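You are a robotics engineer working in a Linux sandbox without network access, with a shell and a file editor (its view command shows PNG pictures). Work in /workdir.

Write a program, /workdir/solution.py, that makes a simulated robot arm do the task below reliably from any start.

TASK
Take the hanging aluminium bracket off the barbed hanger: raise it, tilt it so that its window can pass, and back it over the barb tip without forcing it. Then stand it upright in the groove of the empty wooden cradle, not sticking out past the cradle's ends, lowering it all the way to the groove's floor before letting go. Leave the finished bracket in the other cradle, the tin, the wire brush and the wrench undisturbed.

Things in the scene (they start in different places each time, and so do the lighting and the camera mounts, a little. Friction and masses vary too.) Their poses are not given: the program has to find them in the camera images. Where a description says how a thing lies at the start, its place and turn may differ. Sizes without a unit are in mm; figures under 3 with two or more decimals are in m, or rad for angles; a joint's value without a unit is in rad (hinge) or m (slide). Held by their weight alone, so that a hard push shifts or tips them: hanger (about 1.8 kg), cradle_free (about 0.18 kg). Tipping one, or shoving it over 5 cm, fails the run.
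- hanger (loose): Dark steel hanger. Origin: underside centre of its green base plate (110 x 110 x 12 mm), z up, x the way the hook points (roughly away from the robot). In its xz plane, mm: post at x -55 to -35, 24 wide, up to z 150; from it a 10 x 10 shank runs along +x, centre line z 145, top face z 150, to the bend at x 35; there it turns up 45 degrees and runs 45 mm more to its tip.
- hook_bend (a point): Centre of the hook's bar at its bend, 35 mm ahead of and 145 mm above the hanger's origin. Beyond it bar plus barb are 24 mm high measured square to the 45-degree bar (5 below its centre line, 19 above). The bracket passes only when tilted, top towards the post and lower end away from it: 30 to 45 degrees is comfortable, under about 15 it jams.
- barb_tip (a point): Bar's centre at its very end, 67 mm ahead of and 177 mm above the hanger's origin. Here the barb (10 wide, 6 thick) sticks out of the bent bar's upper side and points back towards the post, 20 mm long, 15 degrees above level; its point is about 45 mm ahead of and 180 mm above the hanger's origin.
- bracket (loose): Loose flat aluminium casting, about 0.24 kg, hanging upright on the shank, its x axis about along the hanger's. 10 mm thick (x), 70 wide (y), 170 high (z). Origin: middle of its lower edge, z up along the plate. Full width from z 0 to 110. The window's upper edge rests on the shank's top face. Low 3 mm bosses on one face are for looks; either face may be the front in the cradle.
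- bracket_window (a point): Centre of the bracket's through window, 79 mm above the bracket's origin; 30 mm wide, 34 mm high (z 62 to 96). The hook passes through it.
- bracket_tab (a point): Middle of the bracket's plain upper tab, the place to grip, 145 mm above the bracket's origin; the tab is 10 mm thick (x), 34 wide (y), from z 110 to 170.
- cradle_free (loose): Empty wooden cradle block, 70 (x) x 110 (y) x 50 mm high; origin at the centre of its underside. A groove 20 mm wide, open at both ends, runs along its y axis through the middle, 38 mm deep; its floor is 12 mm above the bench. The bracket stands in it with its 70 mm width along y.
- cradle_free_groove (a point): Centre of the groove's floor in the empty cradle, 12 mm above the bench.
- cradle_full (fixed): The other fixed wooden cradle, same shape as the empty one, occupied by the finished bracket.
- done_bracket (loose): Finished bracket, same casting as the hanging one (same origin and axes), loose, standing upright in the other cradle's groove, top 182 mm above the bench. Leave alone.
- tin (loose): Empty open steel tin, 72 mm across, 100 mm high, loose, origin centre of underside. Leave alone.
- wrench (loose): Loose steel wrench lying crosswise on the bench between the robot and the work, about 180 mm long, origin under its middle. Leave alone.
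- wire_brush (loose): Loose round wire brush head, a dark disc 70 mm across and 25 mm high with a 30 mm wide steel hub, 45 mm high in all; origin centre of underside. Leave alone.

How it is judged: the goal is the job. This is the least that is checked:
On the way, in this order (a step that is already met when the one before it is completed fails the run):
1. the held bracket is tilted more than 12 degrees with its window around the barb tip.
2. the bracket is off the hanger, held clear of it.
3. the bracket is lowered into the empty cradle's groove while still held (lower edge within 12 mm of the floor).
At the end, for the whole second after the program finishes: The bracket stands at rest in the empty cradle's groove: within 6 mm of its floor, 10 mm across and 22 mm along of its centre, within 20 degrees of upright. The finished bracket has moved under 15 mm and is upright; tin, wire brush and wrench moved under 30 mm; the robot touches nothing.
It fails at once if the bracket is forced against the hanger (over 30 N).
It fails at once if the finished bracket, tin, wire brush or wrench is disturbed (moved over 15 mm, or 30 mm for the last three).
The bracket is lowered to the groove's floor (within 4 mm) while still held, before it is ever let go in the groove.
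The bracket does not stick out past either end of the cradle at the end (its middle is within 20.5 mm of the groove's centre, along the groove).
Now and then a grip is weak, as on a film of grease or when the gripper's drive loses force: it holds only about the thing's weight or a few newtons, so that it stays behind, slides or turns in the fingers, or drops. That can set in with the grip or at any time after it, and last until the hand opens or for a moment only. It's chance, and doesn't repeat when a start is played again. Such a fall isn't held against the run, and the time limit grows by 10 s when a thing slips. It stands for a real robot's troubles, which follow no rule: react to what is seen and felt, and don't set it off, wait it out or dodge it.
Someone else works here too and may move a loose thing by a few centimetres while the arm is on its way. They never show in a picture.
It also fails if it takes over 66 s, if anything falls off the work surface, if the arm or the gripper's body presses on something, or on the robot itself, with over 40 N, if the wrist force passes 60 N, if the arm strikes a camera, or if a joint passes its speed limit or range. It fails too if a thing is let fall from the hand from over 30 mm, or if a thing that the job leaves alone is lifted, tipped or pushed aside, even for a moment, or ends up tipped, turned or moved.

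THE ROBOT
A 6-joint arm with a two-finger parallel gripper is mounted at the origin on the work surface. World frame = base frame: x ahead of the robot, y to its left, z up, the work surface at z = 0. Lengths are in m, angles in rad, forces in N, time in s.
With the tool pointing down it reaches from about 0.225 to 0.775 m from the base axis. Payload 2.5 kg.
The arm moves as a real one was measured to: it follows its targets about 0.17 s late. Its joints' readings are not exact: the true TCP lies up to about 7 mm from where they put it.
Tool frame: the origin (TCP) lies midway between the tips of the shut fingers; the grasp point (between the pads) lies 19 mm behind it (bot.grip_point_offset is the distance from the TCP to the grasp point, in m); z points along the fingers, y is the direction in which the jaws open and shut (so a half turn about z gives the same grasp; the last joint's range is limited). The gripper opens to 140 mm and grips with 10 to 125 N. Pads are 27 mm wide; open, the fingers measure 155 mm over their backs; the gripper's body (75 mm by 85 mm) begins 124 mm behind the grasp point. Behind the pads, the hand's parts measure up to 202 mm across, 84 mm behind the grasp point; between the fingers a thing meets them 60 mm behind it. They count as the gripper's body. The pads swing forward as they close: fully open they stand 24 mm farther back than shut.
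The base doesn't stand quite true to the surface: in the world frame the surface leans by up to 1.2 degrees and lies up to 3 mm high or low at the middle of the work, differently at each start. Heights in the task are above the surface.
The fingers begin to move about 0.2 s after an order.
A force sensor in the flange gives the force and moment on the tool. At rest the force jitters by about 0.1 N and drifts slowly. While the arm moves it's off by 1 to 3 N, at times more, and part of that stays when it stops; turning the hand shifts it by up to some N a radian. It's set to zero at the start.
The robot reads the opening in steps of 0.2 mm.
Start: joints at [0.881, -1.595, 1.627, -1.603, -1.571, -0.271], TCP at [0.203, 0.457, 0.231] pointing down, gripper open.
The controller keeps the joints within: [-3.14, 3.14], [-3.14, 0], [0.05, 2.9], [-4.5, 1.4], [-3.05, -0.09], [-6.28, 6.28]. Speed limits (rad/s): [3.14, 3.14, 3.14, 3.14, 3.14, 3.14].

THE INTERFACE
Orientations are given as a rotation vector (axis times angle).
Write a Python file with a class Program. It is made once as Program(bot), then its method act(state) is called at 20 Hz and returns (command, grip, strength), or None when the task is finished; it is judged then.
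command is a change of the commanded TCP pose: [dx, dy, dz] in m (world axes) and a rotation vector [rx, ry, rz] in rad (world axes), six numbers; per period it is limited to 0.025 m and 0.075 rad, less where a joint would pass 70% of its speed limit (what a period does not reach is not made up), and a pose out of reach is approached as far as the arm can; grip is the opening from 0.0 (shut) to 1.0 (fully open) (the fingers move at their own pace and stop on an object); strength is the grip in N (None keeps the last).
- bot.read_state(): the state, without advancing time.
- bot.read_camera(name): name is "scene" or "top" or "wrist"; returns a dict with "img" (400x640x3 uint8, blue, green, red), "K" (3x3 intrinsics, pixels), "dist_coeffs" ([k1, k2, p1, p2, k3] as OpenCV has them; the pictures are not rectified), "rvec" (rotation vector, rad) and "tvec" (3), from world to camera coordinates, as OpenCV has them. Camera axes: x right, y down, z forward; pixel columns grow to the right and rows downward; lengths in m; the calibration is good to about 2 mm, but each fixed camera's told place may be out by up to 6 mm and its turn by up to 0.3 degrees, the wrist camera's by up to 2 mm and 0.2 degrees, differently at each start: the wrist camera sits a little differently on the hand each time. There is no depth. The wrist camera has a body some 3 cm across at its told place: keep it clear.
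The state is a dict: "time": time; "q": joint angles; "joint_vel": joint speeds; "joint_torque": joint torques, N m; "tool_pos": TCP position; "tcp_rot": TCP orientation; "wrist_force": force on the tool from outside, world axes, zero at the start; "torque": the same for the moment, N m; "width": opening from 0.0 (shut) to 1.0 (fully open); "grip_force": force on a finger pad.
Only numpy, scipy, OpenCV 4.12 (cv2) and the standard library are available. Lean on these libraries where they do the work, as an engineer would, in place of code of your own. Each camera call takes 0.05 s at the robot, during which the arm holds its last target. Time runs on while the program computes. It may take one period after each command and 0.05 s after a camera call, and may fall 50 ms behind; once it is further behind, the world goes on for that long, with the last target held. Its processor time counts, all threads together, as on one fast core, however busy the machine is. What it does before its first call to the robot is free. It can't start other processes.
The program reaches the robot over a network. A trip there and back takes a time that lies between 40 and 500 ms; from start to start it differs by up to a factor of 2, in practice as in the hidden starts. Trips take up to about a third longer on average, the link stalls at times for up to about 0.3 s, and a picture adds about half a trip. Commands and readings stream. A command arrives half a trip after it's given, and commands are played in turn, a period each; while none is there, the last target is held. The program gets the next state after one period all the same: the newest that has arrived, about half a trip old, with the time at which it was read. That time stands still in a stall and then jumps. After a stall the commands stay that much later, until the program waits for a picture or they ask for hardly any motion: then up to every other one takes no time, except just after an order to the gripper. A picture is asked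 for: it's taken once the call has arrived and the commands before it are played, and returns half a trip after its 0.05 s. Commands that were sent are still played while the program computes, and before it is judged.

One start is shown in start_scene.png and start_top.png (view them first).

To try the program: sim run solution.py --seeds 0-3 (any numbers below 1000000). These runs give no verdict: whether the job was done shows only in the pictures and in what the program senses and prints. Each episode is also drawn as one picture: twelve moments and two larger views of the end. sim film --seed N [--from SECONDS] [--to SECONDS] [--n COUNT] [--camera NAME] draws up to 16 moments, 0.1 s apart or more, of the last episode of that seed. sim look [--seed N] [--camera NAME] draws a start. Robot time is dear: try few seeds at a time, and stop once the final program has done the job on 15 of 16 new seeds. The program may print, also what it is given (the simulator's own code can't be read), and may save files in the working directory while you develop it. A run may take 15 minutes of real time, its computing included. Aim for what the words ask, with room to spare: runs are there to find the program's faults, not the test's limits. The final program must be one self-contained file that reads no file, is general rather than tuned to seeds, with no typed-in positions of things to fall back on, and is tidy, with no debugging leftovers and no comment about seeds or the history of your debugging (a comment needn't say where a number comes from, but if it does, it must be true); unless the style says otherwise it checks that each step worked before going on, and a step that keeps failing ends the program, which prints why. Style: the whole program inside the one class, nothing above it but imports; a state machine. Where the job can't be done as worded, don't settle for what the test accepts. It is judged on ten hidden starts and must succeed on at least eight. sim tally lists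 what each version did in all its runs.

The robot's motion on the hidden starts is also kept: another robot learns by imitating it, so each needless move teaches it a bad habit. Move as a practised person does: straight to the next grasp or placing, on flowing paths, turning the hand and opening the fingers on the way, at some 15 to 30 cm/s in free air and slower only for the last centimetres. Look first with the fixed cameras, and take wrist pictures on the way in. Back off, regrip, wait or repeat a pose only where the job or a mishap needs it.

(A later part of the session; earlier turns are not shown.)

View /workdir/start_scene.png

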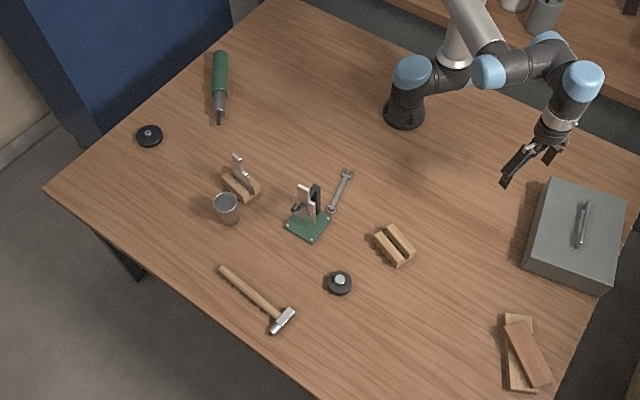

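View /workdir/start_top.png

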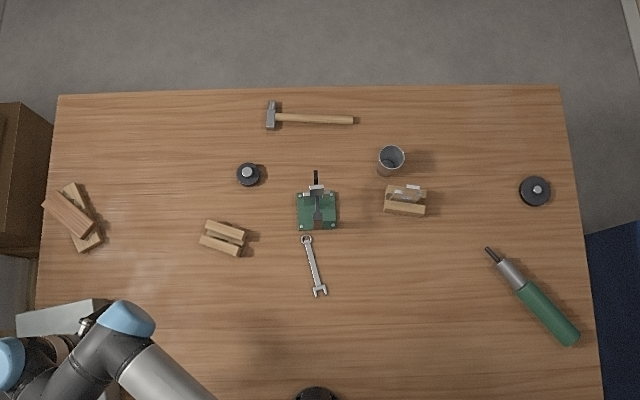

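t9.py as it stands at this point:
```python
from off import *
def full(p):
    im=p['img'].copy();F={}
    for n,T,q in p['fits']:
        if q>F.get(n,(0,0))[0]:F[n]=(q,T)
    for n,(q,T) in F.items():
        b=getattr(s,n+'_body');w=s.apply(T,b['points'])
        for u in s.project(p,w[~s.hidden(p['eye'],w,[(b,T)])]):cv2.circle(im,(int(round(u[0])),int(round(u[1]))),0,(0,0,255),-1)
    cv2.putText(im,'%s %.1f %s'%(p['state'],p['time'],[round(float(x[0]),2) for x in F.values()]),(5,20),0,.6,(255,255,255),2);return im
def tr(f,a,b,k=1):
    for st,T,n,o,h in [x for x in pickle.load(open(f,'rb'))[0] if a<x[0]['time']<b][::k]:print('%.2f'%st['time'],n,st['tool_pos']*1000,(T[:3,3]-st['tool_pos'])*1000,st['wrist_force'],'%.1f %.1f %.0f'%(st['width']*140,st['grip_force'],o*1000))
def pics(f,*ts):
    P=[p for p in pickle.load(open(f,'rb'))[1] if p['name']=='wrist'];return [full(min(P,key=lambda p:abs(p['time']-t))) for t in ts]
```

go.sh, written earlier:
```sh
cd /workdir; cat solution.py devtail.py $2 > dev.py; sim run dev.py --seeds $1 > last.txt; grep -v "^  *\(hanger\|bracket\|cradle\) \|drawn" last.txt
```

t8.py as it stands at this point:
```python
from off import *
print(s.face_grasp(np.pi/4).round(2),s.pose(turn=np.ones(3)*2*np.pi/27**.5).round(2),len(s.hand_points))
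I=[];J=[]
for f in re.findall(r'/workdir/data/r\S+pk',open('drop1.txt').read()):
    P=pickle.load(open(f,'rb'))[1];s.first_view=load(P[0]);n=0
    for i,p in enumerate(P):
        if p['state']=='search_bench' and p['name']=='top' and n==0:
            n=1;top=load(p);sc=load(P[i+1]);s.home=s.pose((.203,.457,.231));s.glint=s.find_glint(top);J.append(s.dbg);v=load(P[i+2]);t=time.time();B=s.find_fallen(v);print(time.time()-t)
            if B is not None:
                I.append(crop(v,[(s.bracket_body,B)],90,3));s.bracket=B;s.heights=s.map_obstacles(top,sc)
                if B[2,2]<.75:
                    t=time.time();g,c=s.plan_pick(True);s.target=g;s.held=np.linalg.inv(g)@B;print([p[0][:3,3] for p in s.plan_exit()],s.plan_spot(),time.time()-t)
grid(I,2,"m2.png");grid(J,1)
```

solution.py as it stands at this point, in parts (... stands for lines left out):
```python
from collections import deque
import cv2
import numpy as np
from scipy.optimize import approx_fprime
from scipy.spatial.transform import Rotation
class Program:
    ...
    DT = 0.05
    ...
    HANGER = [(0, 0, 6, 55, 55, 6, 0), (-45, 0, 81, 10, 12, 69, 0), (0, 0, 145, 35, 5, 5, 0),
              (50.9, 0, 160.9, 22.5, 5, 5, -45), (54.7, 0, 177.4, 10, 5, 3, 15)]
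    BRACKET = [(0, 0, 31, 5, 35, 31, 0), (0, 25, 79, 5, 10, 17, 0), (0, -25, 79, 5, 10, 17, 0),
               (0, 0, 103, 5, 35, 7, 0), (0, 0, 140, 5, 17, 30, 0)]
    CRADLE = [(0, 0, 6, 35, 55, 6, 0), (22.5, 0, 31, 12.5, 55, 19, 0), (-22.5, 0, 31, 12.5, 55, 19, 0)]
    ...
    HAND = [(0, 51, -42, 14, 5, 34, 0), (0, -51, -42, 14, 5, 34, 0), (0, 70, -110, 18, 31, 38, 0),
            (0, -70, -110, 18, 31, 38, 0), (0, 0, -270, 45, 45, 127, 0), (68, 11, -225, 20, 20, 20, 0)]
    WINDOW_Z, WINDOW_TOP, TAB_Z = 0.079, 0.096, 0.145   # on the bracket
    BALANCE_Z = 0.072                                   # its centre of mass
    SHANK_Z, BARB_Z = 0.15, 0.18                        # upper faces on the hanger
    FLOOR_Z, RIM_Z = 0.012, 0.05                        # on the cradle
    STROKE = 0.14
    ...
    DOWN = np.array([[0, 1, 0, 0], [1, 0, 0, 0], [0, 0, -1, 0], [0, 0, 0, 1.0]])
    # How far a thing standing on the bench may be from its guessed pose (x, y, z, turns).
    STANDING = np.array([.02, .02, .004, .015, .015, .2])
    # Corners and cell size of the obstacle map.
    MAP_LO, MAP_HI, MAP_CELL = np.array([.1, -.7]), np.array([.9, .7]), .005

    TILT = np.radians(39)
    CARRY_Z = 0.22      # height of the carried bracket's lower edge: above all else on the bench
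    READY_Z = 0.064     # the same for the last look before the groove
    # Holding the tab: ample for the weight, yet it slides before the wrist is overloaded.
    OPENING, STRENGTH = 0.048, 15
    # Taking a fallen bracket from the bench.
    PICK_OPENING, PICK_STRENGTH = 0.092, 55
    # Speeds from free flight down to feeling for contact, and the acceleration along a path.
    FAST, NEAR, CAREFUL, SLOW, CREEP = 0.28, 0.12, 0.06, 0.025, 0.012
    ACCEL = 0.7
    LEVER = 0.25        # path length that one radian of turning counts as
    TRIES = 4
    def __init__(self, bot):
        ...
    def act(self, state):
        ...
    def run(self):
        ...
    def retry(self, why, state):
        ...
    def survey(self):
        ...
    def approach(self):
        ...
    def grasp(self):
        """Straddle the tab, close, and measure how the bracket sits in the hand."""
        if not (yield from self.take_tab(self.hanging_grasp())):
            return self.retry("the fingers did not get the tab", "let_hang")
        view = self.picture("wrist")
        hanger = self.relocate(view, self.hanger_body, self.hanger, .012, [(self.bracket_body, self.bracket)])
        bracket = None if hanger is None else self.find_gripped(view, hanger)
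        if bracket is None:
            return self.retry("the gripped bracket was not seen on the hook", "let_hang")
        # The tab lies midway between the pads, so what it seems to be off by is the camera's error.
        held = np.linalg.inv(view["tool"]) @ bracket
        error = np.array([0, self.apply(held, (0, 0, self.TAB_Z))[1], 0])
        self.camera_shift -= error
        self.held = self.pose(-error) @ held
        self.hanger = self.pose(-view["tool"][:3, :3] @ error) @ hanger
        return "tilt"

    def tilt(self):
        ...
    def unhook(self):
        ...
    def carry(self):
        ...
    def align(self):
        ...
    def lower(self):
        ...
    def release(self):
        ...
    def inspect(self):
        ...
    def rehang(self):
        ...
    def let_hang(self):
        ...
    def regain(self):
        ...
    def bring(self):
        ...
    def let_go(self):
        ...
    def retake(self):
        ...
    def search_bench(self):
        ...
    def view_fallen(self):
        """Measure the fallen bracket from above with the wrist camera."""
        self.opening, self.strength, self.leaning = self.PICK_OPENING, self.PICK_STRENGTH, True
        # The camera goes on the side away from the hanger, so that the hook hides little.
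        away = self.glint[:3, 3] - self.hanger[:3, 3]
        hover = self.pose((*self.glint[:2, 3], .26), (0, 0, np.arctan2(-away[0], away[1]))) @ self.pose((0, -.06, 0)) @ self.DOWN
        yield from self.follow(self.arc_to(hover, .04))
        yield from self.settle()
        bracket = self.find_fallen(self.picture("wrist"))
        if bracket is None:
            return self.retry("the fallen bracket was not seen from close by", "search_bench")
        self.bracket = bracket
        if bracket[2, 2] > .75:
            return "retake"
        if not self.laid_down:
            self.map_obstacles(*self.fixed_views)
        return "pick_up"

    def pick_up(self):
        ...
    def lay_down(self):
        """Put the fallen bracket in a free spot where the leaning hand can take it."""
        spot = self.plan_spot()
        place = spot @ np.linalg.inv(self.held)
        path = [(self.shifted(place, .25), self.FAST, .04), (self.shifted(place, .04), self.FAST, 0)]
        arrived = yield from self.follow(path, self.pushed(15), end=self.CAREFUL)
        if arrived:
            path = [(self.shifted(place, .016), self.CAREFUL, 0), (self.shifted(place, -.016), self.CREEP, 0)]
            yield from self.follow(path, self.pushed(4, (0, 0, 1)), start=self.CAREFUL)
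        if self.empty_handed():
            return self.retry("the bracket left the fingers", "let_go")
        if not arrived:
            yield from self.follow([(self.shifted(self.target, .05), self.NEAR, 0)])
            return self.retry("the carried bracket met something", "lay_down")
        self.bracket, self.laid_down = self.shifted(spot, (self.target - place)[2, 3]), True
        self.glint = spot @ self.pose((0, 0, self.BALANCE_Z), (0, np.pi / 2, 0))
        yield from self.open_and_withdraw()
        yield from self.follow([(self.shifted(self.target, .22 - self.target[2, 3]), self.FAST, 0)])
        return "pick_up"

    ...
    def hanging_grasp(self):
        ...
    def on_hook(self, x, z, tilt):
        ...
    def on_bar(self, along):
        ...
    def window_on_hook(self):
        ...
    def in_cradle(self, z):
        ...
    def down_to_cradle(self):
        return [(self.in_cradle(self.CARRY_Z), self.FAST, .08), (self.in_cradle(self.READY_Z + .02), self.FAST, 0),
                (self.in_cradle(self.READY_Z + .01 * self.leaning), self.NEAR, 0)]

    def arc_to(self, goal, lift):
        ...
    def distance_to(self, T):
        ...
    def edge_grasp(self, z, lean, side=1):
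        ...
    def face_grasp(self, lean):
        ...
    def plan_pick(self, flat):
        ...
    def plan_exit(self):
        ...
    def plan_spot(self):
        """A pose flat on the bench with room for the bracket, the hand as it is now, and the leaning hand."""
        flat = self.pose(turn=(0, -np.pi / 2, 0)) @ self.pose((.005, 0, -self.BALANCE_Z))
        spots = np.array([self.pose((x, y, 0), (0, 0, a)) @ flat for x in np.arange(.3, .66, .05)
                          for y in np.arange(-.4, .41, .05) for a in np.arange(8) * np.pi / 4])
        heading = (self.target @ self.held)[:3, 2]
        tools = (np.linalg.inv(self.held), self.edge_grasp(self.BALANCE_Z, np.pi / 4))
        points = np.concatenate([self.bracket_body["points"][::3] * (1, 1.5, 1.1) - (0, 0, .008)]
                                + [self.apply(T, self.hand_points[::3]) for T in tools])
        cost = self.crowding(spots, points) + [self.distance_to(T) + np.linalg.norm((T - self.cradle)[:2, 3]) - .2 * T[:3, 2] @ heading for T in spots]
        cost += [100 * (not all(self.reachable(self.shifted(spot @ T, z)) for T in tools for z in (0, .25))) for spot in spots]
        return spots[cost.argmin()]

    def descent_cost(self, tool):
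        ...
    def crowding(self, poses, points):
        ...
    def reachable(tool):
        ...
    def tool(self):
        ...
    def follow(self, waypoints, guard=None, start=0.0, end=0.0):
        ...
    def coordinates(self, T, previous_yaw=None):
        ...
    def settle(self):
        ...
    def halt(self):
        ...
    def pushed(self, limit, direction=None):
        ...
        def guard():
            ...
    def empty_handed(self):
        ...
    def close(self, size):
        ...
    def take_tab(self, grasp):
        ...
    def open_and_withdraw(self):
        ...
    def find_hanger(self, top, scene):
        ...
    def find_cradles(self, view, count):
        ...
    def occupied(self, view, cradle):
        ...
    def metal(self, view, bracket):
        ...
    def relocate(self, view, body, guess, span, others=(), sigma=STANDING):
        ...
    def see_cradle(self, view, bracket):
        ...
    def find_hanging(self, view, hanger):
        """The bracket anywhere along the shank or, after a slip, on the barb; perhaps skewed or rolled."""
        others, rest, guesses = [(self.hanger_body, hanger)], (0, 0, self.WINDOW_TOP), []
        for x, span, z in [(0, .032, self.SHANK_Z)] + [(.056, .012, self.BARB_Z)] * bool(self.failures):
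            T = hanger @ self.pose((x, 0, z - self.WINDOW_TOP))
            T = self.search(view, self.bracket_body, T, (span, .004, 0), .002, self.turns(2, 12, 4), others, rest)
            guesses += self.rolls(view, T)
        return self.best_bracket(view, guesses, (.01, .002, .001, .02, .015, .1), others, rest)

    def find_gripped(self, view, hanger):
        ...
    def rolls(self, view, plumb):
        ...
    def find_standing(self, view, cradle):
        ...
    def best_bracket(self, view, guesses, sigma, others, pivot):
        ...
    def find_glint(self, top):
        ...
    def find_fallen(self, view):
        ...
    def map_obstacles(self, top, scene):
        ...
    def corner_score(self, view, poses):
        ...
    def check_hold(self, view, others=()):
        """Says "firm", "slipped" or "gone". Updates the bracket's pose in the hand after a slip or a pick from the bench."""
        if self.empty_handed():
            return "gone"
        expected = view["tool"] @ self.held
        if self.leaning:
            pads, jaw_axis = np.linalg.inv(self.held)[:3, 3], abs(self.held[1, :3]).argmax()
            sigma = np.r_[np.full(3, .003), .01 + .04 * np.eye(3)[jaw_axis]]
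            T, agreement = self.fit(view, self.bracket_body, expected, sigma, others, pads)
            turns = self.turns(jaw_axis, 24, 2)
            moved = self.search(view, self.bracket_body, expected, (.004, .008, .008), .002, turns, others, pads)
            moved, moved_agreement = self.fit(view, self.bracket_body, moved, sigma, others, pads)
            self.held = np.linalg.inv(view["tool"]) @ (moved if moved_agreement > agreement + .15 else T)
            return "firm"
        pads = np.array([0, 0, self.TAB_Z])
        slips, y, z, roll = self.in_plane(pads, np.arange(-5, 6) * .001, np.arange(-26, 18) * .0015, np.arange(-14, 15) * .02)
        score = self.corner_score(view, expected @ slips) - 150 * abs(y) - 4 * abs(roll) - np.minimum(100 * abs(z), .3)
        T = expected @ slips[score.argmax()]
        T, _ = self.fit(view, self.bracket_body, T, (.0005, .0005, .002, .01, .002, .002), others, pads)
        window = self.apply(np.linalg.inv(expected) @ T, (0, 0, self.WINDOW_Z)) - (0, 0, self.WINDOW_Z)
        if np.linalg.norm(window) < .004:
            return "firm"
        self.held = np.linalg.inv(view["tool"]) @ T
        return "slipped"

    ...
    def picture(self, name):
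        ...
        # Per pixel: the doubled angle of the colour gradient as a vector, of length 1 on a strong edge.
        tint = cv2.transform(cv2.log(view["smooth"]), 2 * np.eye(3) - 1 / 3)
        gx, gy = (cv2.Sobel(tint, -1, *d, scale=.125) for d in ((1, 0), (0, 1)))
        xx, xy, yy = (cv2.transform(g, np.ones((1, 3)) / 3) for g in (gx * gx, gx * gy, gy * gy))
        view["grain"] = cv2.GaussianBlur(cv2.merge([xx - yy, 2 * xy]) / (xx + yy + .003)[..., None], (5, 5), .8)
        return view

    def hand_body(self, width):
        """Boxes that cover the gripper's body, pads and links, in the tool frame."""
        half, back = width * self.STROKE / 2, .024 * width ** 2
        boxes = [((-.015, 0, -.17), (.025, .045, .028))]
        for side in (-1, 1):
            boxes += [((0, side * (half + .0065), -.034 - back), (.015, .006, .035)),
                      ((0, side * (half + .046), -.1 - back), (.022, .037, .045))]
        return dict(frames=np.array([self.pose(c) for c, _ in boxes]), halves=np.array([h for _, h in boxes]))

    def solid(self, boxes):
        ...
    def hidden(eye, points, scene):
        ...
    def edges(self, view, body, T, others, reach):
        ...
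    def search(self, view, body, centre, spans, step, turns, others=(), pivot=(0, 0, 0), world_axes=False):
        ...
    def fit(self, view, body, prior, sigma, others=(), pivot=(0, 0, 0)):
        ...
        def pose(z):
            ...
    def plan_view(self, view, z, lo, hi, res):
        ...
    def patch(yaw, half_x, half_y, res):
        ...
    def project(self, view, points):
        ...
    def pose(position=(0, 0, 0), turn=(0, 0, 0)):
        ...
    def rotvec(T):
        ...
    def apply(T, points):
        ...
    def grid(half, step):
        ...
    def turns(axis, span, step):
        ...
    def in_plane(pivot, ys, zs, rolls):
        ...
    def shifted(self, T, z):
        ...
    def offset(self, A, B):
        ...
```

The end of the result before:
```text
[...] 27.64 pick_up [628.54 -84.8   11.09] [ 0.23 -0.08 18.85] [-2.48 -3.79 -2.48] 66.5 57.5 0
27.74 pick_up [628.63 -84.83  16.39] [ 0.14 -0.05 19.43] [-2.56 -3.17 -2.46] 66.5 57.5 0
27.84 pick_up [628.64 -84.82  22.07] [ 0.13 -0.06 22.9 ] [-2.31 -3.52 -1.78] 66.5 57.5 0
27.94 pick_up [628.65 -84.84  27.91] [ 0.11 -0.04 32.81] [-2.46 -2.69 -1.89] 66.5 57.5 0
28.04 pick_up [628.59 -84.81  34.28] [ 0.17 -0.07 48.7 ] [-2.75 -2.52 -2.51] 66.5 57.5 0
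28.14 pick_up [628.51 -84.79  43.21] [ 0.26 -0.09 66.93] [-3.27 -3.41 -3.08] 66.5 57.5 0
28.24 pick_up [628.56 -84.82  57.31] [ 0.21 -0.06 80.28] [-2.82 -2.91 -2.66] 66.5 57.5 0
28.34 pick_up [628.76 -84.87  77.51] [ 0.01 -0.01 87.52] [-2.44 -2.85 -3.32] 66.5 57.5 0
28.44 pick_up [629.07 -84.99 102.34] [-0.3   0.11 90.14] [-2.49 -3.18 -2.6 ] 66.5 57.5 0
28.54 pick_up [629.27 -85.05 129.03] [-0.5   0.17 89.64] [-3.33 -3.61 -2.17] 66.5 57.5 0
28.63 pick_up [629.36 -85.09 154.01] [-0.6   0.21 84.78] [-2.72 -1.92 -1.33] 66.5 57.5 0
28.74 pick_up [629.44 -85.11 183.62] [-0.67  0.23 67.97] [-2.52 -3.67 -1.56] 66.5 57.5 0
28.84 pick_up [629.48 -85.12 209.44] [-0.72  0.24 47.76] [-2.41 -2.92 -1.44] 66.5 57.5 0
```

```bash
cd /workdir && cat > t13.py <<'E'
from t9 import *
I=[]
for f in last():
    l,P=pickle.load(open(f,'rb'))
    T=[p['img'] for p in P if p['name']=='top'];I+=[T[0],T[-1]]
grid(I,2)
E
python3 t13.py; sim film --seed 31 --from 33 --to 37.8 --n 6 --camera scene
```

View /workdir/m.png

```text
picture: /workdir/pics/part_3_31.png
```

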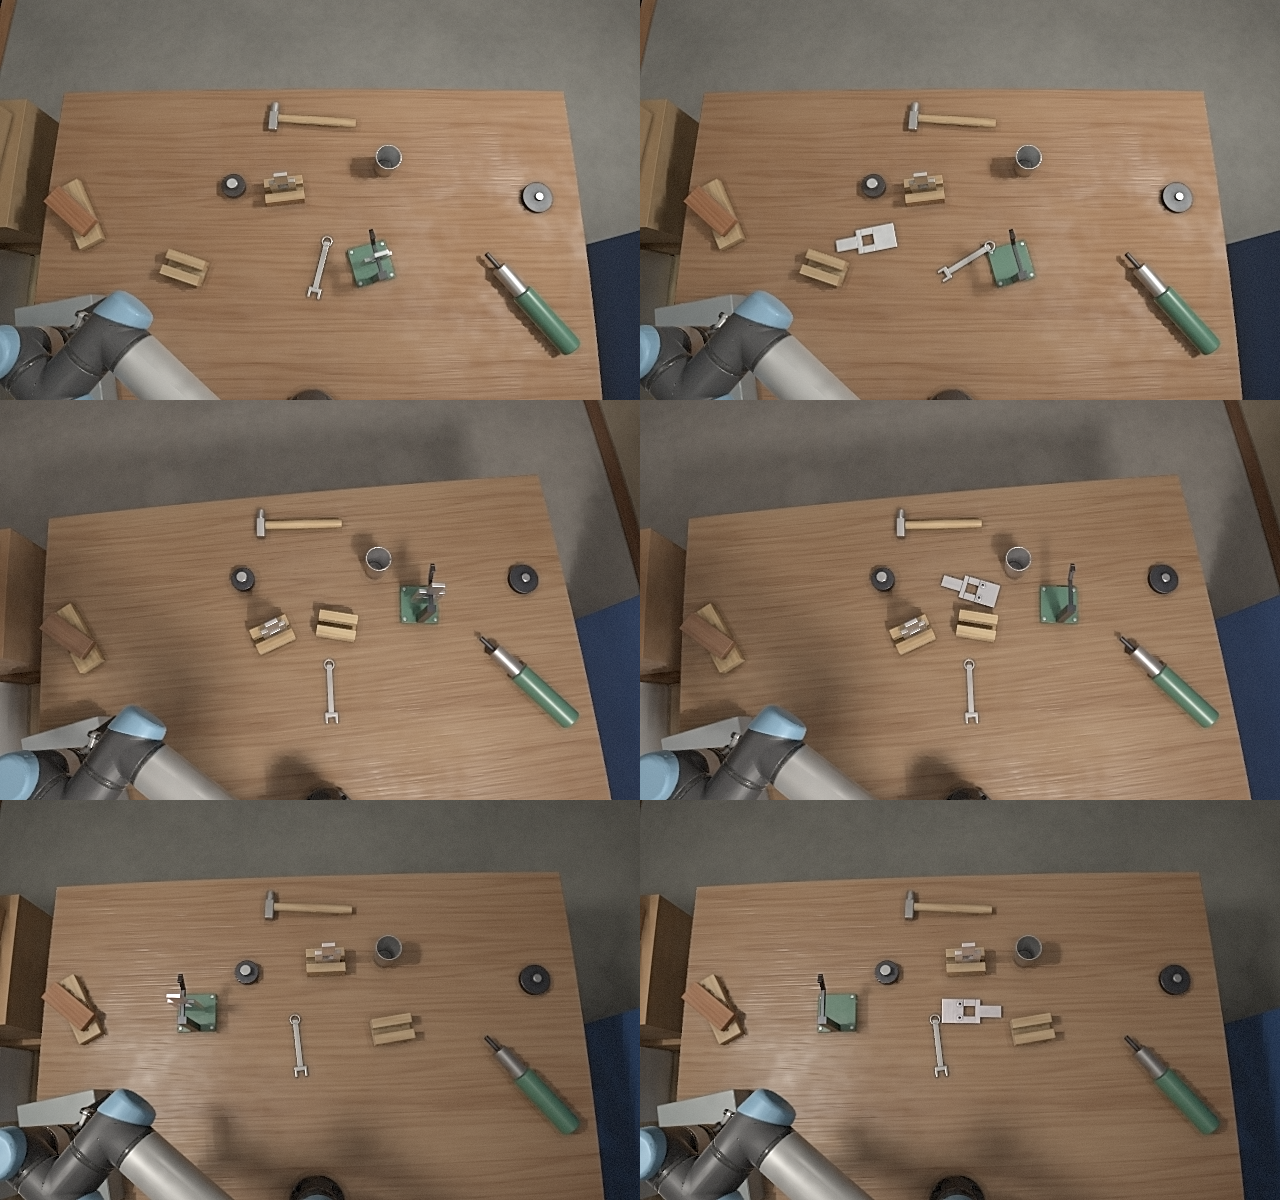

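View /workdir/pics/part_3_31.png

```bash
cd /workdir && cat > t14.py <<'E'
from t9 import *
f=last()[1]
l,P=pickle.load(open(f,'rb'))
tops=[p for p in P if p['name']=='top'];sc=[p for p in P if p['name']=='scene'];w=[p for p in P if p['state']=='view_fallen'][-1]
s.first_view=load(tops[0]);s.home=l[0][1];top=load(tops[-1]);scene=load(sc[-1]);v=load(w)
s.glint=s.find_glint(top);s.bracket=s.find_fallen(v);print(s.bracket)
s.map_obstacles(top,scene);print([T[:3,3]*1000 for b,T in s.bodies])
s.target=l[-1][1];s.held=l[-1][4];spot=s.plan_spot();print(spot);place=spot@np.linalg.inv(s.held);print(place);print(s.held)
im=top['img'].copy()
for p in s.project(top,s.apply(spot,s.bracket_body['points'])):cv2.circle(im,tuple(np.rint(p).astype(int).tolist()),0,(0,0,255))
for p in s.project(top,s.apply(place,s.hand_points)*[1,1,0]):cv2.circle(im,tuple(np.rint(p).astype(int).tolist()),0,(255,0,0))
cv2.imwrite('m.png',cv2.resize(im[100:350,150:500],None,fx=3,fy=3))
tr(f,24,27.5,3)
E
python3 t14.py
```

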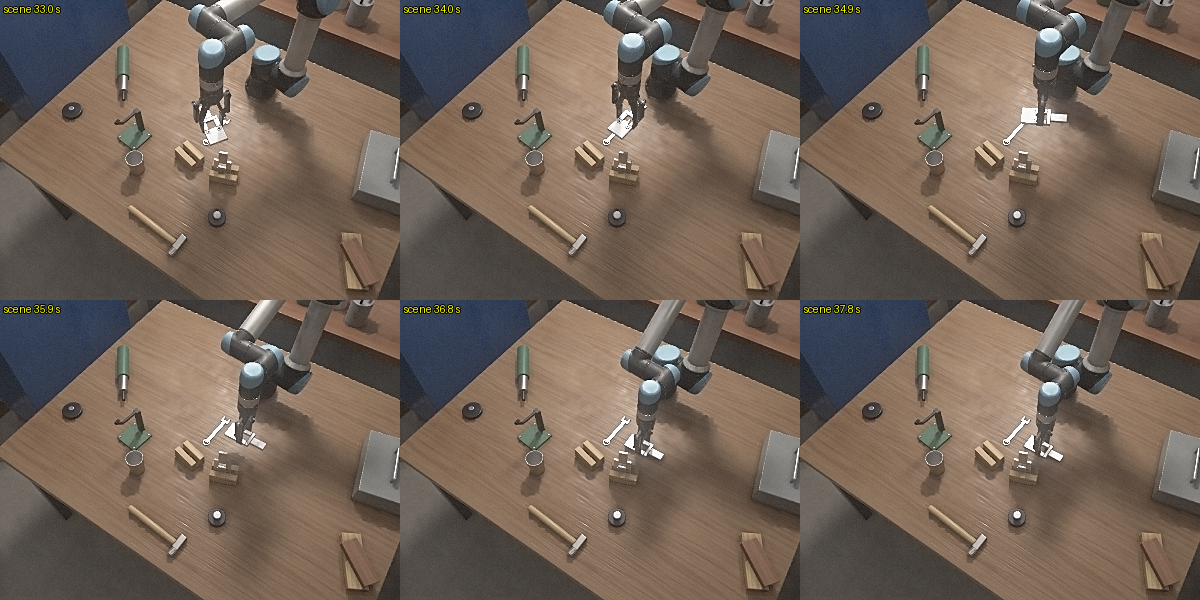

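```text
[[ 0.01  0.92  0.39  0.6 ]
 [ 0.   -0.39  0.92 -0.15]
 [ 1.   -0.01 -0.01  0.01]
 [ 0.    0.    0.    1.  ]]
[array([ 557.93, -332.11,    5.1 ]), array([518.7 , -78.58,  -0.8 ]), array([511.71, 106.74,  -1.15]), array([511.5 , 106.69,  10.85])]
[[-0.    1.    0.    0.35]
 [-0.   -0.    1.    0.03]
 [ 1.    0.    0.    0.  ]
 [ 0.    0.    0.    1.  ]]
[[-0.   -1.    0.    0.35]
 [-1.    0.    0.    0.1 ]
 [-0.   -0.   -1.   -0.  ]
 [ 0.    0.    0.    1.  ]]
[[-0.   -0.   -1.    0.07]
 [-0.   -1.    0.    0.  ]
 [-1.    0.    0.   -0.01]
 [ 0.    0.    0.    1.  ]]
24.04 pick_up [629.17 -85.03 110.09] [ -0.53   0.18 -48.16] [-2.88 -3.16 -0.2 ] 92.0 0.0 92
24.19 pick_up [628.75 -84.9   80.97] [ -0.11   0.05 -25.25] [-2.84 -3.66 -0.19] 92.0 0.0 92
24.34 pick_up [628.56 -84.81  65.37] [  0.08  -0.04 -15.86] [-2.72 -3.28 -0.14] 92.0 0.0 92
24.49 pick_up [628.64 -84.84  57.34] [  0.    -0.01 -14.04] [-2.87 -2.55 -0.19] 92.0 0.0 92
24.64 pick_up [628.66 -84.83  50.84] [ -0.02  -0.02 -13.75] [-2.78 -3.05  0.48] 92.0 0.0 92
24.79 pick_up [628.67 -84.84  44.59] [ -0.03  -0.   -13.7 ] [-2.63 -3.19 -0.11] 92.0 0.0 92
24.94 pick_up [628.66 -84.85  38.36] [ -0.02   0.   -13.68] [-2.59 -3.3   0.38] 92.0 0.0 92
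25.09 pick_up [628.65 -84.85  32.15] [ -0.01   0.01 -13.68] [-2.8  -3.48 -0.17] 92.0 0.0 92
25.24 pick_up [628.65 -84.85  25.94] [ -0.01   0.01 -13.63] [-2.96 -3.19  0.24] 92.0 0.0 92
25.39 pick_up [628.66 -84.86  19.74] [ -0.02   0.01 -10.78] [-3.06 -3.26 -0.3 ] 92.0 0.0 92
25.54 pick_up [628.62 -84.84  13.66] [ 0.02 -0.01 -6.48] [-2.6  -2.7   0.14] 92.0 0.0 92
25.69 pick_up [628.59 -84.83   9.76] [ 0.05 -0.02 -4.35] [-2.86 -2.48  0.16] 92.0 0.0 92
25.84 pick_up [628.63 -84.84   7.6 ] [ 0.01 -0.01 -3.96] [-2.41 -2.92  0.28] 92.0 0.0 92
25.99 pick_up [628.64 -84.85   5.78] [-0.   -0.   -3.91] [-2.83 -3.01 -0.28] 92.0 0.0 92
26.14 pick_up [628.64 -84.84   3.98] [-0.   -0.01 -3.89] [-2.75 -3.36  0.69] 92.0 0.0 92
26.29 pick_up [628.65 -84.84   2.23] [-0.01 -0.01 -3.92] [-2.45 -2.74  0.28] 92.0 0.0 92
26.44 pick_up [628.73 -84.9    0.55] [ 0.  0. -0.] [-5.22 -2.16  7.42] 92.0 3.5 92
26.59 pick_up [629.14 -85.05   0.05] [-0.38  0.16  5.31] [-15.96   0.27  26.4 ] 92.0 13.2 92
26.74 pick_up [628.8  -84.91   0.66] [-0.03  0.03  5.39] [-5.82 -2.25  3.21] 92.0 1.8 0
26.89 pick_up [628.79 -84.89   3.93] [-0.02  0.01  2.11] [-3.36 -2.77  0.25] 92.0 0.0 0
27.04 pick_up [628.82 -84.9    5.7 ] [-0.05  0.02  0.35] [-2.85 -3.14 -0.44] 87.9 0.0 0
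27.19 pick_up [629.27 -85.06   6.61] [-0.5   0.18 -0.56] [-1.67 -3.31  5.2 ] 66.5 58.1 0
27.34 pick_up [629.26 -85.04   6.61] [-0.49  0.16  5.69] [-1.65 -3.06  4.25] 66.5 58.0 0
27.49 pick_up [628.99 -84.98   6.75] [-0.23  0.1  14.36] [-2.45 -2.79 -1.91] 66.5 57.6 0
```

```bash
cd /workdir && cp solution.py v14.py && cat > ed.py <<'E'
t=open('solution.py').read()
def r(a,b):
    global t
    assert t.count(a)==1,a
    t=t.replace(a,b)
r("READY_Z = 0.064     # the same","READY_Z = 0.069     # the same")
r("    # Holding the tab: ample for the weight, yet it slides before the wrist is overloaded.\n","    # Holding the tab: a light grip is ample for the weight.\n")
r("""        self.hanger = self.pose(-view["tool"][:3, :3] @ error) @ hanger
""","""        self.hanger = self.pose(-view["tool"][:3, :3] @ error) @ hanger
        # The bench's height as the hand finds it, the arm's own error included.
        self.cradle = self.shifted(self.cradle, self.hanger[2, 3] - self.cradle[2, 3])
""")
r("""        return [(self.in_cradle(self.CARRY_Z), self.FAST, .08), (self.in_cradle(self.READY_Z + .02), self.FAST, 0),
                (self.in_cradle(self.READY_Z + .01 * self.leaning), self.NEAR, 0)]
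""","""        ready = self.READY_Z + .01 * self.leaning
        return [(self.in_cradle(self.CARRY_Z), self.FAST, .08), (self.in_cradle(ready + .015), self.FAST, 0),
                (self.in_cradle(ready), self.CAREFUL, 0)]
""")
r("if np.linalg.norm(window) < .004:","if np.linalg.norm(window) < .0055:")
r("""        path = [(self.shifted(place, .25), self.FAST, .04), (self.shifted(place, .04), self.FAST, 0)]
        arrived = yield from self.follow(path, self.pushed(15), end=self.CAREFUL)
        if arrived:
            path = [(self.shifted(place, .016), self.CAREFUL, 0), (self.shifted(place, -.016), self.CREEP, 0)]
            yield from self.follow(path, self.pushed(4, (0, 0, 1)), start=self.CAREFUL)
""","""        path = [(self.shifted(place, .25), self.FAST, .04), (self.shifted(place, .045), self.FAST, 0)]
        arrived = yield from self.follow(path, self.pushed(15), end=self.SLOW)
        if arrived:
            path = [(self.shifted(place, .02), self.SLOW, 0), (self.shifted(place, -.02), self.CREEP, 0)]
            yield from self.follow(path, self.pushed(4, (0, 0, 1)), start=self.SLOW)
""")
r("self.pose((x, y, 0), (0, 0, a)) @ flat","self.pose((x, y, self.hanger[2, 3]), (0, 0, a)) @ flat")
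r("""        if bracket[2, 2] > .75:
            return "retake"
""","""        if bracket[2, 2] > .75:
            x, y = self.offset(self.hanger, bracket)[:2]
            return "approach" if abs(x - .02) < .08 and abs(y) < .04 else "retake"
""")
r('''        """The bracket anywhere along the shank or, after a slip, on the barb; perhaps skewed or rolled."""
        others, rest, guesses = [(self.hanger_body, hanger)], (0, 0, self.WINDOW_TOP), []
        for x, span, z in [(0, .032, self.SHANK_Z)] + [(.056, .012, self.BARB_Z)] * bool(self.failures):
            T = hanger @ self.pose((x, 0, z - self.WINDOW_TOP))
''','''        """The bracket anywhere along the shank or, after a slip, pitched in the bend or on the barb; perhaps skewed or rolled."""
        others, rest, guesses = [(self.hanger_body, hanger)], (0, 0, self.WINDOW_TOP), []
        places = [(0, .032, self.SHANK_Z, 0)]
        if self.failures:
            places += [(.028, .012, self.SHANK_Z, pitch) for pitch in (-.1, -.2, -.3, -.4)]
            places += [(.056, .012, self.BARB_Z, pitch) for pitch in (0, .2)]
        for x, span, z, pitch in places:
            T = hanger @ self.pose((x, 0, z), (0, pitch, 0)) @ self.pose(np.negative(rest))
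''')
open('solution.py','w').write(t)
E
python3 ed.py; cat > t15.py <<'E'
from t9 import *
I=[]
for f in re.findall(r'/workdir/data/r\S+pk',open('drop4.txt').read())[1:]:
    l,P=pickle.load(open(f,'rb'))
    for p in P:
        if p['state']=='approach' and p['ctx']['failures']:
            v=load(p);t=time.time();H=s.relocate(v,s.hanger_body,s.hanger,.054);B=s.find_hanging(v,H)
            print(p['time'],None if B is None else d6(H,B@s.pose((0,0,.096))),time.time()-t)
            I.append(crop(v,[(s.hanger_body,H)]+([(s.bracket_body,B)] if B is not None else []),100,3))
grid(I,3)
E
python3 t15.py; grep -v "^  *\(hanger\|bracket\|cradle\) " drop4.txt | cut -c1-150 | sed -n 18,90p
```

View /workdir/m.png

```text
9.55 [  9.3  -5.2 150.1 -23.4  -0.   -0.1] 0.2867560386657715
12.3167 [ 26.7  -9.  150.4  21.7 -17.8  -3.8] 0.2988574504852295
10.425 [ 16.4  -0.2 147.9   0.1 -11.   -0.6] 0.28174853324890137
13.1833 [ 26.   -0.1 150.1   0.8  -1.5  -3.9] 0.2726290225982666
    [13.3] inspect
    END done
seed 28: stopped at 29.66 s: the force at the wrist passed 60 N (29.66 s, 2.66 s of it while the program computed)
  peaks (forces smoothed over 0.04 s; joint_speed as a share of its limit): {'wrist_N': 64.28, 'joint_speed': 0.53}
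  printed:
    /workdir/data/r1799215718.2172_4262.pk
    [0.0] survey
    [0.0] approach
    [2.6] grasp
    [4.0] tilt
    [5.5] unhook
    drop at 5.8483005486218325
    6.4 s: the bracket caught on the barb or slipped
    [6.4] rehang
    [7.5] let_hang
    [8.5] approach
    [9.6] grasp
    11.1 s: the fingers did not get the tab
    [11.1] let_hang
    [11.8] approach
    12.3 s: no bracket seen on the hanger
    [12.3] search_bench
    [15.3] view_fallen
    [18.2] retake
    21.0 s: the fingers did not get the tab
    [21.0] search_bench
    [23.8] view_fallen
    [26.6] retake
seed 29: ran (24.52 s, 0.6 s of it while the program computed)
  peaks (forces smoothed over 0.04 s; joint_speed as a share of its limit): {'wrist_N': 24.48, 'joint_speed': 0.53}
  printed:
    /workdir/data/r1799215718.2172_4844.pk
    [0.0] survey
    [0.0] approach
    [3.6] grasp
    [5.0] tilt
    [6.4] unhook
    drop at 6.885975578617851
    7.4 s: the bracket caught on the barb or slipped
    [7.4] rehang
    [8.4] let_hang
    [9.4] approach
    [10.4] grasp
    12.1 s: the fingers did not get the tab
    [12.1] let_hang
    [13.0] approach
    [13.2] grasp
    [14.7] tilt
    [16.2] unhook
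    [17.3] carry
    [19.6] align
    [19.6] lower
    [21.7] release
    [22.9] inspect
    END done
seed 27 drawn, picture: /workdir/pics/film_71_27.png
seed 28 drawn, picture: /workdir/pics/film_71_28.png
seed 29 drawn, picture: /workdir/pics/film_71_29.png
3 run
```

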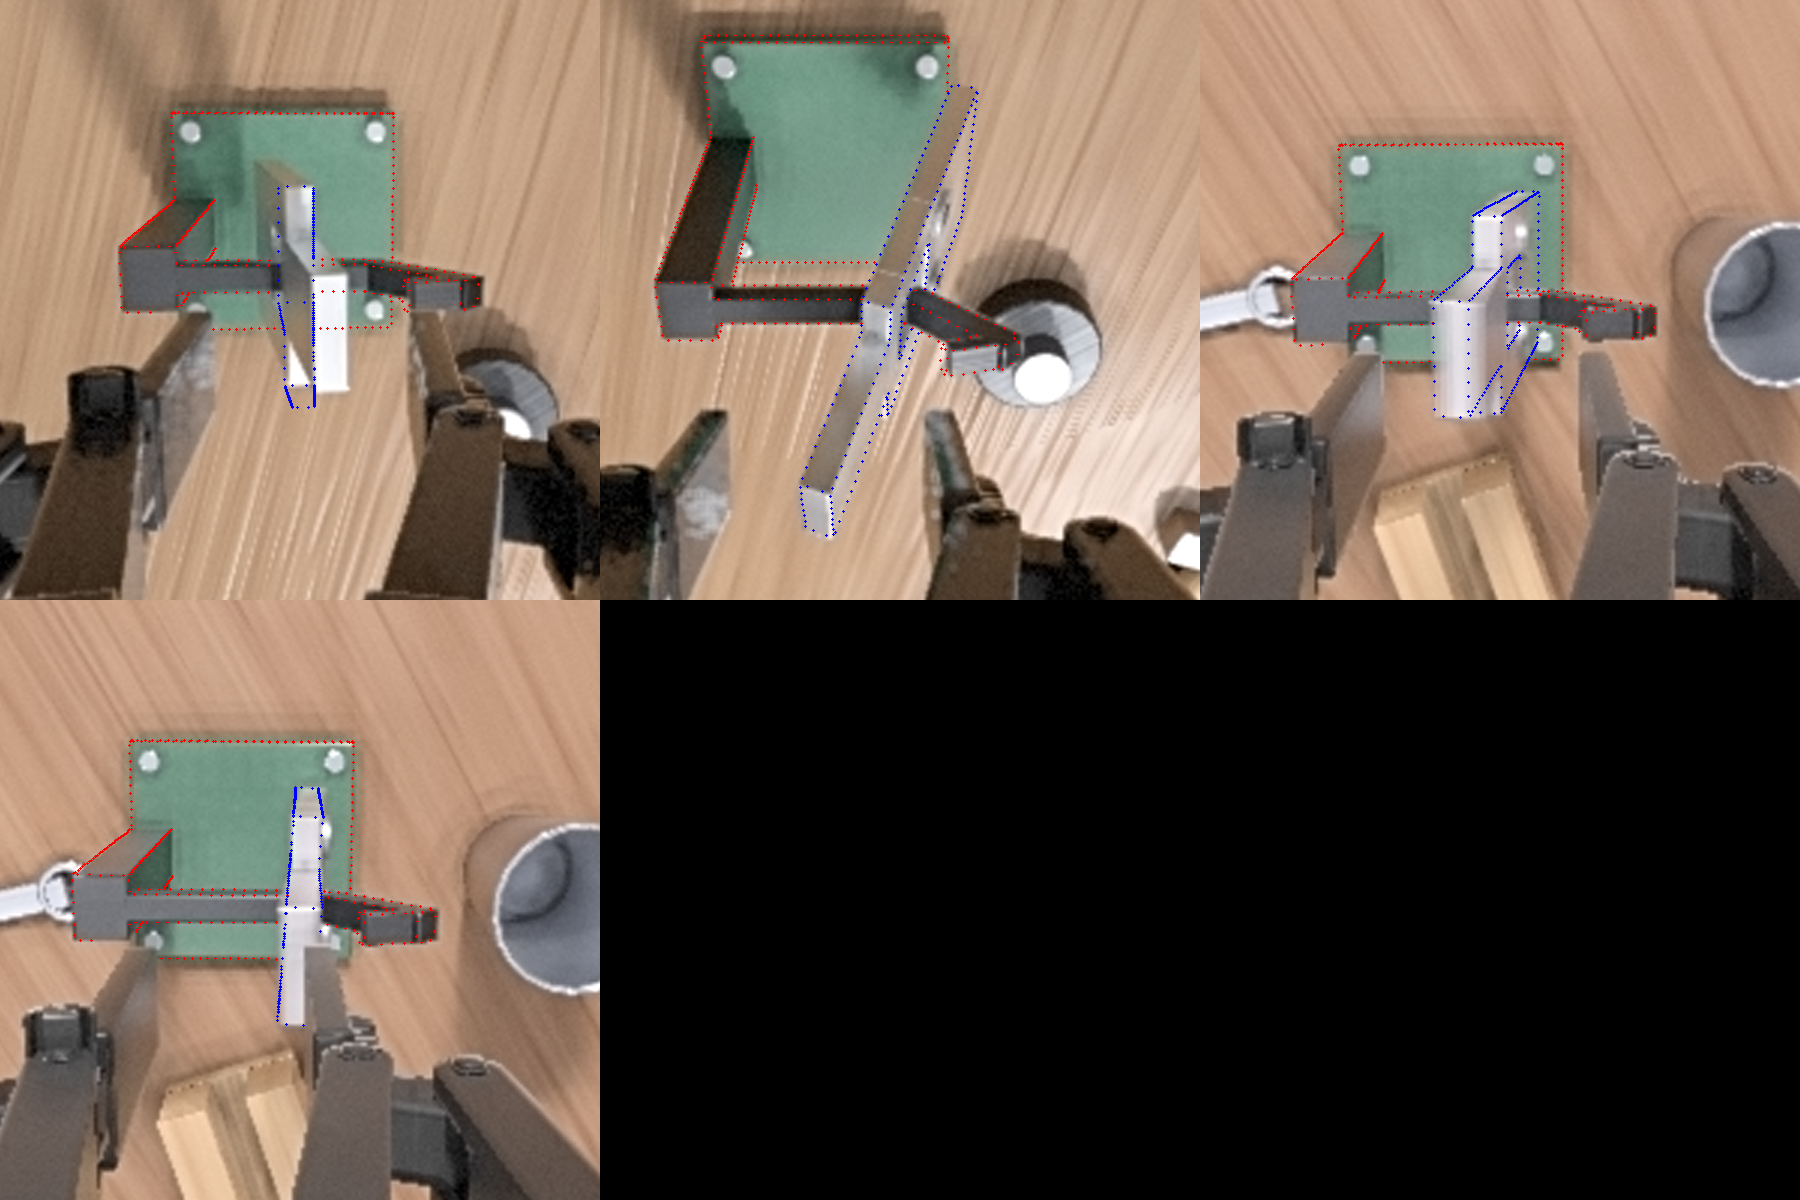

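```bash
cd /workdir && cat > ed.py <<'E'
t=open('solution.py').read()
def r(a,b):
    global t
    assert t.count(a)==1,a
    t=t.replace(a,b)
r("""end=self.SLOW)
        view = self.picture("wrist")
        hanger = self.relocate(view, self.hanger_body, self.hanger, .054)
""","""end=self.SLOW)
        view = (yield from self.still_picture()) if self.failures else self.picture("wrist")
        hanger = self.relocate(view, self.hanger_body, self.hanger, .054)
""")
r('''    def hand_body(self, width):
''','''    def still_picture(self):
        """A wrist picture taken once nothing moves in it: a bracket that has slipped on the hook swings for a while."""
        view, deadline = self.picture("wrist"), self.state["time"] + 5
        while self.state["time"] < deadline:
            yield self.target
            before, view = view, self.picture("wrist")
            if (abs(view["smooth"] - before["smooth"]).mean(-1) > 30).sum() < 150:
                break
        return view

    def hand_body(self, width):
''')
open('solution.py','w').write(t)
E
python3 ed.py; bash go.sh 28-29 drop4.py | cut -c1-200; cat > t16.py <<'E'
from t9 import *
for f in last():
    l,P=pickle.load(open(f,'rb'));Q=[p for p in P if p['state']=='approach' and p['ctx']['failures']]
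    V=[load(p)['smooth'] for p in Q]
    print([(round(p['time'],2),int((abs(a-b).mean(-1)>30).sum())) for p,a,b in zip(Q[1:],V,V[1:])])
E
python3 t16.py
```

```text
seed 28: stopped at 26.44 s: the force at the wrist passed 60 N (26.44 s, 2.4 s of it while the program computed)
  peaks (forces smoothed over 0.04 s; joint_speed as a share of its limit): {'wrist_N': 60.62, 'joint_speed': 0.54}
  printed:
    /workdir/data/r1799216044.2666_6825.pk
    [0.0] survey
    [0.0] approach
    [2.6] grasp
    [4.0] tilt
    [5.4] unhook
    drop at 6.283835226310292
    [6.5] carry
    7.3 s: the carried bracket slipped or met something
    [7.3] regain
    [7.3] let_go
    [7.3] search_bench
    [10.3] view_fallen
    [13.3] pick_up
    [22.8] lay_down
seed 29: ran (14.98 s, 0.44 s of it while the program computed)
  peaks (forces smoothed over 0.04 s; joint_speed as a share of its limit): {'wrist_N': 18.79, 'joint_speed': 0.53}
  printed:
    /workdir/data/r1799216044.3024_6959.pk
    [0.0] survey
    [0.0] approach
    [3.6] grasp
    [5.0] tilt
    [6.5] unhook
    drop at 7.190551220570251
    [7.5] carry
    [10.0] align
    [10.0] lower
    [12.3] release
    [13.4] inspect
    END done
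2 run
[]
[]
```

```bash
cd /workdir && sim film --seed 28 --from 23.5 --to 26.4 --n 8 --camera scene; cat > t14.py <<'E'
from t9 import *
f=last()[0]
l,P=pickle.load(open(f,'rb'))
tops=[p for p in P if p['name']=='top'];sc=[p for p in P if p['name']=='scene'];w=[p for p in P if p['state']=='view_fallen'][-1]
s.first_view=load(tops[0]);s.home=l[0][1];top=load(tops[-1]);scene=load(sc[-1]);v=load(w)
s.glint=s.find_glint(top);s.bracket=s.find_fallen(v);print(s.bracket*1000)
s.map_obstacles(top,scene);print([T[:3,3]*1000 for b,T in s.bodies])
s.target=l[-1][1];s.held=l[-1][4];spot=s.plan_spot();print(spot*1000);place=spot@np.linalg.inv(s.held);print(place*1000);print(s.held*1000)
tr(f,18.5,23,3)
E
python3 t14.py
```

```text
picture: /workdir/pics/part_4_28.png
[[  64.   -358.77 -931.23  711.57]
 [  23.85  933.43 -357.98  350.63]
 [ 997.66    0.7    68.29   17.87]
 [   0.      0.      0.   1000.  ]]
[array([541.76, 300.71,   6.43]), array([ 656.17, -115.21,    6.43]), array([ 404.2 , -364.43,   -0.98]), array([ 404.  , -364.39,   11.02])]
[[    0.       0.   -1000.     722.  ]
 [    0.    1000.       0.     100.  ]
 [ 1000.       0.       0.      11.43]
 [    0.       0.       0.    1000.  ]]
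[[ 1000.       0.01     0.08   697.37]
 [    0.01 -1000.      -0.03    99.98]
 [    0.08     0.03 -1000.       1.26]
 [    0.       0.       0.    1000.  ]]
[[    0.08     0.01 -1000.      24.63]
 [    0.03 -1000.      -0.01    -0.02]
 [-1000.      -0.03    -0.08   -10.17]
 [    0.       0.       0.    1000.  ]]
18.54 pick_up [687.68 341.45   8.64] [ 0.   -0.   -3.43] [-0.46 -0.24  0.43] 92.0 0.0 92
18.69 pick_up [687.68 341.45   6.85] [ 0.01  0.01 -3.42] [-0.34 -0.31  0.27] 92.0 0.0 92
18.83 pick_up [687.67 341.43   5.16] [ 0.01  0.02 -3.47] [-0.68 -0.24  0.12] 92.0 0.0 92
18.98 pick_up [687.8  341.44   3.75] [-0.06  0.02  0.85] [-3.46 -0.86  8.06] 92.0 3.9 92
19.13 pick_up [687.83 341.45   3.69] [0.17 0.1  5.71] [-4.95 -1.37  9.33] 92.0 4.5 92
19.29 pick_up [687.76 341.49   5.8 ] [0.24 0.07 3.61] [-0.84 -0.26  0.25] 92.0 0.0 0
19.44 pick_up [688.01 341.58   8.72] [-0.01 -0.02  0.69] [-0.28 -0.2  -0.02] 92.0 0.0 0
19.59 pick_up [688.13 341.6    9.53] [-0.14 -0.04 -0.12] [-4.96 -2.56 13.43] 66.9 55.7 0
19.98 pick_up [688.35 341.65   9.92] [-0.36 -0.09  2.9 ] [ 0.24 -0.21  3.45] 66.9 57.2 0
20.12 pick_up [687.96 341.53  10.43] [ 0.03  0.03 11.37] [-0.44 -0.04 -2.78] 66.9 56.7 0
20.27 pick_up [687.8  341.49  16.13] [ 3.47  0.07 13.1 ] [-0.2  -0.29 -2.81] 66.9 56.7 0
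20.43 pick_up [688.68 341.57  24.14] [11.56 -0.02  5.27] [-1.28 -0.21 -2.71] 66.9 56.7 0
20.57 pick_up [694.14 341.62  28.21] [15.07 -0.06  1.2 ] [-0.51 -0.36 -2.15] 66.9 56.7 0
20.73 pick_up [702.91 341.57  28.98] [15.29 -0.01  0.43] [-1.62 -0.66 -2.43] 66.9 56.7 0
20.88 pick_up [711.78 341.55  29.08] [15.39  0.01  0.33] [-0.61 -0.33 -2.78] 66.9 56.7 0
21.02 pick_up [720.75 341.56  29.08] [15.4  -0.    0.33] [-0.61 -0.44 -2.01] 66.9 56.7 0
21.18 pick_up [729.73 341.56  29.08] [15.4  -0.01  0.33] [-1.26 -0.16 -2.96] 66.9 56.7 0
21.32 pick_up [738.73 341.57  29.07] [15.38 -0.02  0.33] [-0.82 -0.08 -2.74] 66.9 56.7 0
21.47 pick_up [747.23 341.56  29.08] [15.75 -0.    1.19] [-1.24 -0.37 -2.3 ] 66.9 56.7 0
21.62 pick_up [756.67 341.56  29.24] [11.19 -0.01  8.03] [-0.92 -0.53 -2.5 ] 66.9 56.7 0
21.77 pick_up [763.94 341.5   32.04] [ 4.06  0.05 18.99] [-0.54 -0.25 -2.53] 66.9 56.7 0
21.92 pick_up [767.08 341.47  40.39] [ 0.91  0.09 39.25] [-0.01 -0.65 -4.01] 66.9 56.7 0
22.07 pick_up [767.78 341.52  59.79] [ 0.22  0.03 60.67] [-0.64 -0.62 -4.01] 66.9 56.7 0
22.22 pick_up [768.75 341.8   90.68] [-0.76 -0.25 71.69] [-0.54 -0.22 -3.04] 66.9 56.7 0
22.38 pick_up [766.87 340.67 130.7 ] [ 1.12  0.89 73.55] [ 0.55 -0.53 -2.84] 66.9 56.7 0
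22.52 pick_up [756.81 336.42 166.47] [11.18  5.13 71.53] [-0.35  0.11 -2.71] 66.9 56.7 0
22.68 pick_up [746.09 331.73 200.05] [21.9   9.82 54.29] [-1.04 -0.38 -2.8 ] 66.9 56.7 0
```

View /workdir/pics/part_4_28.png

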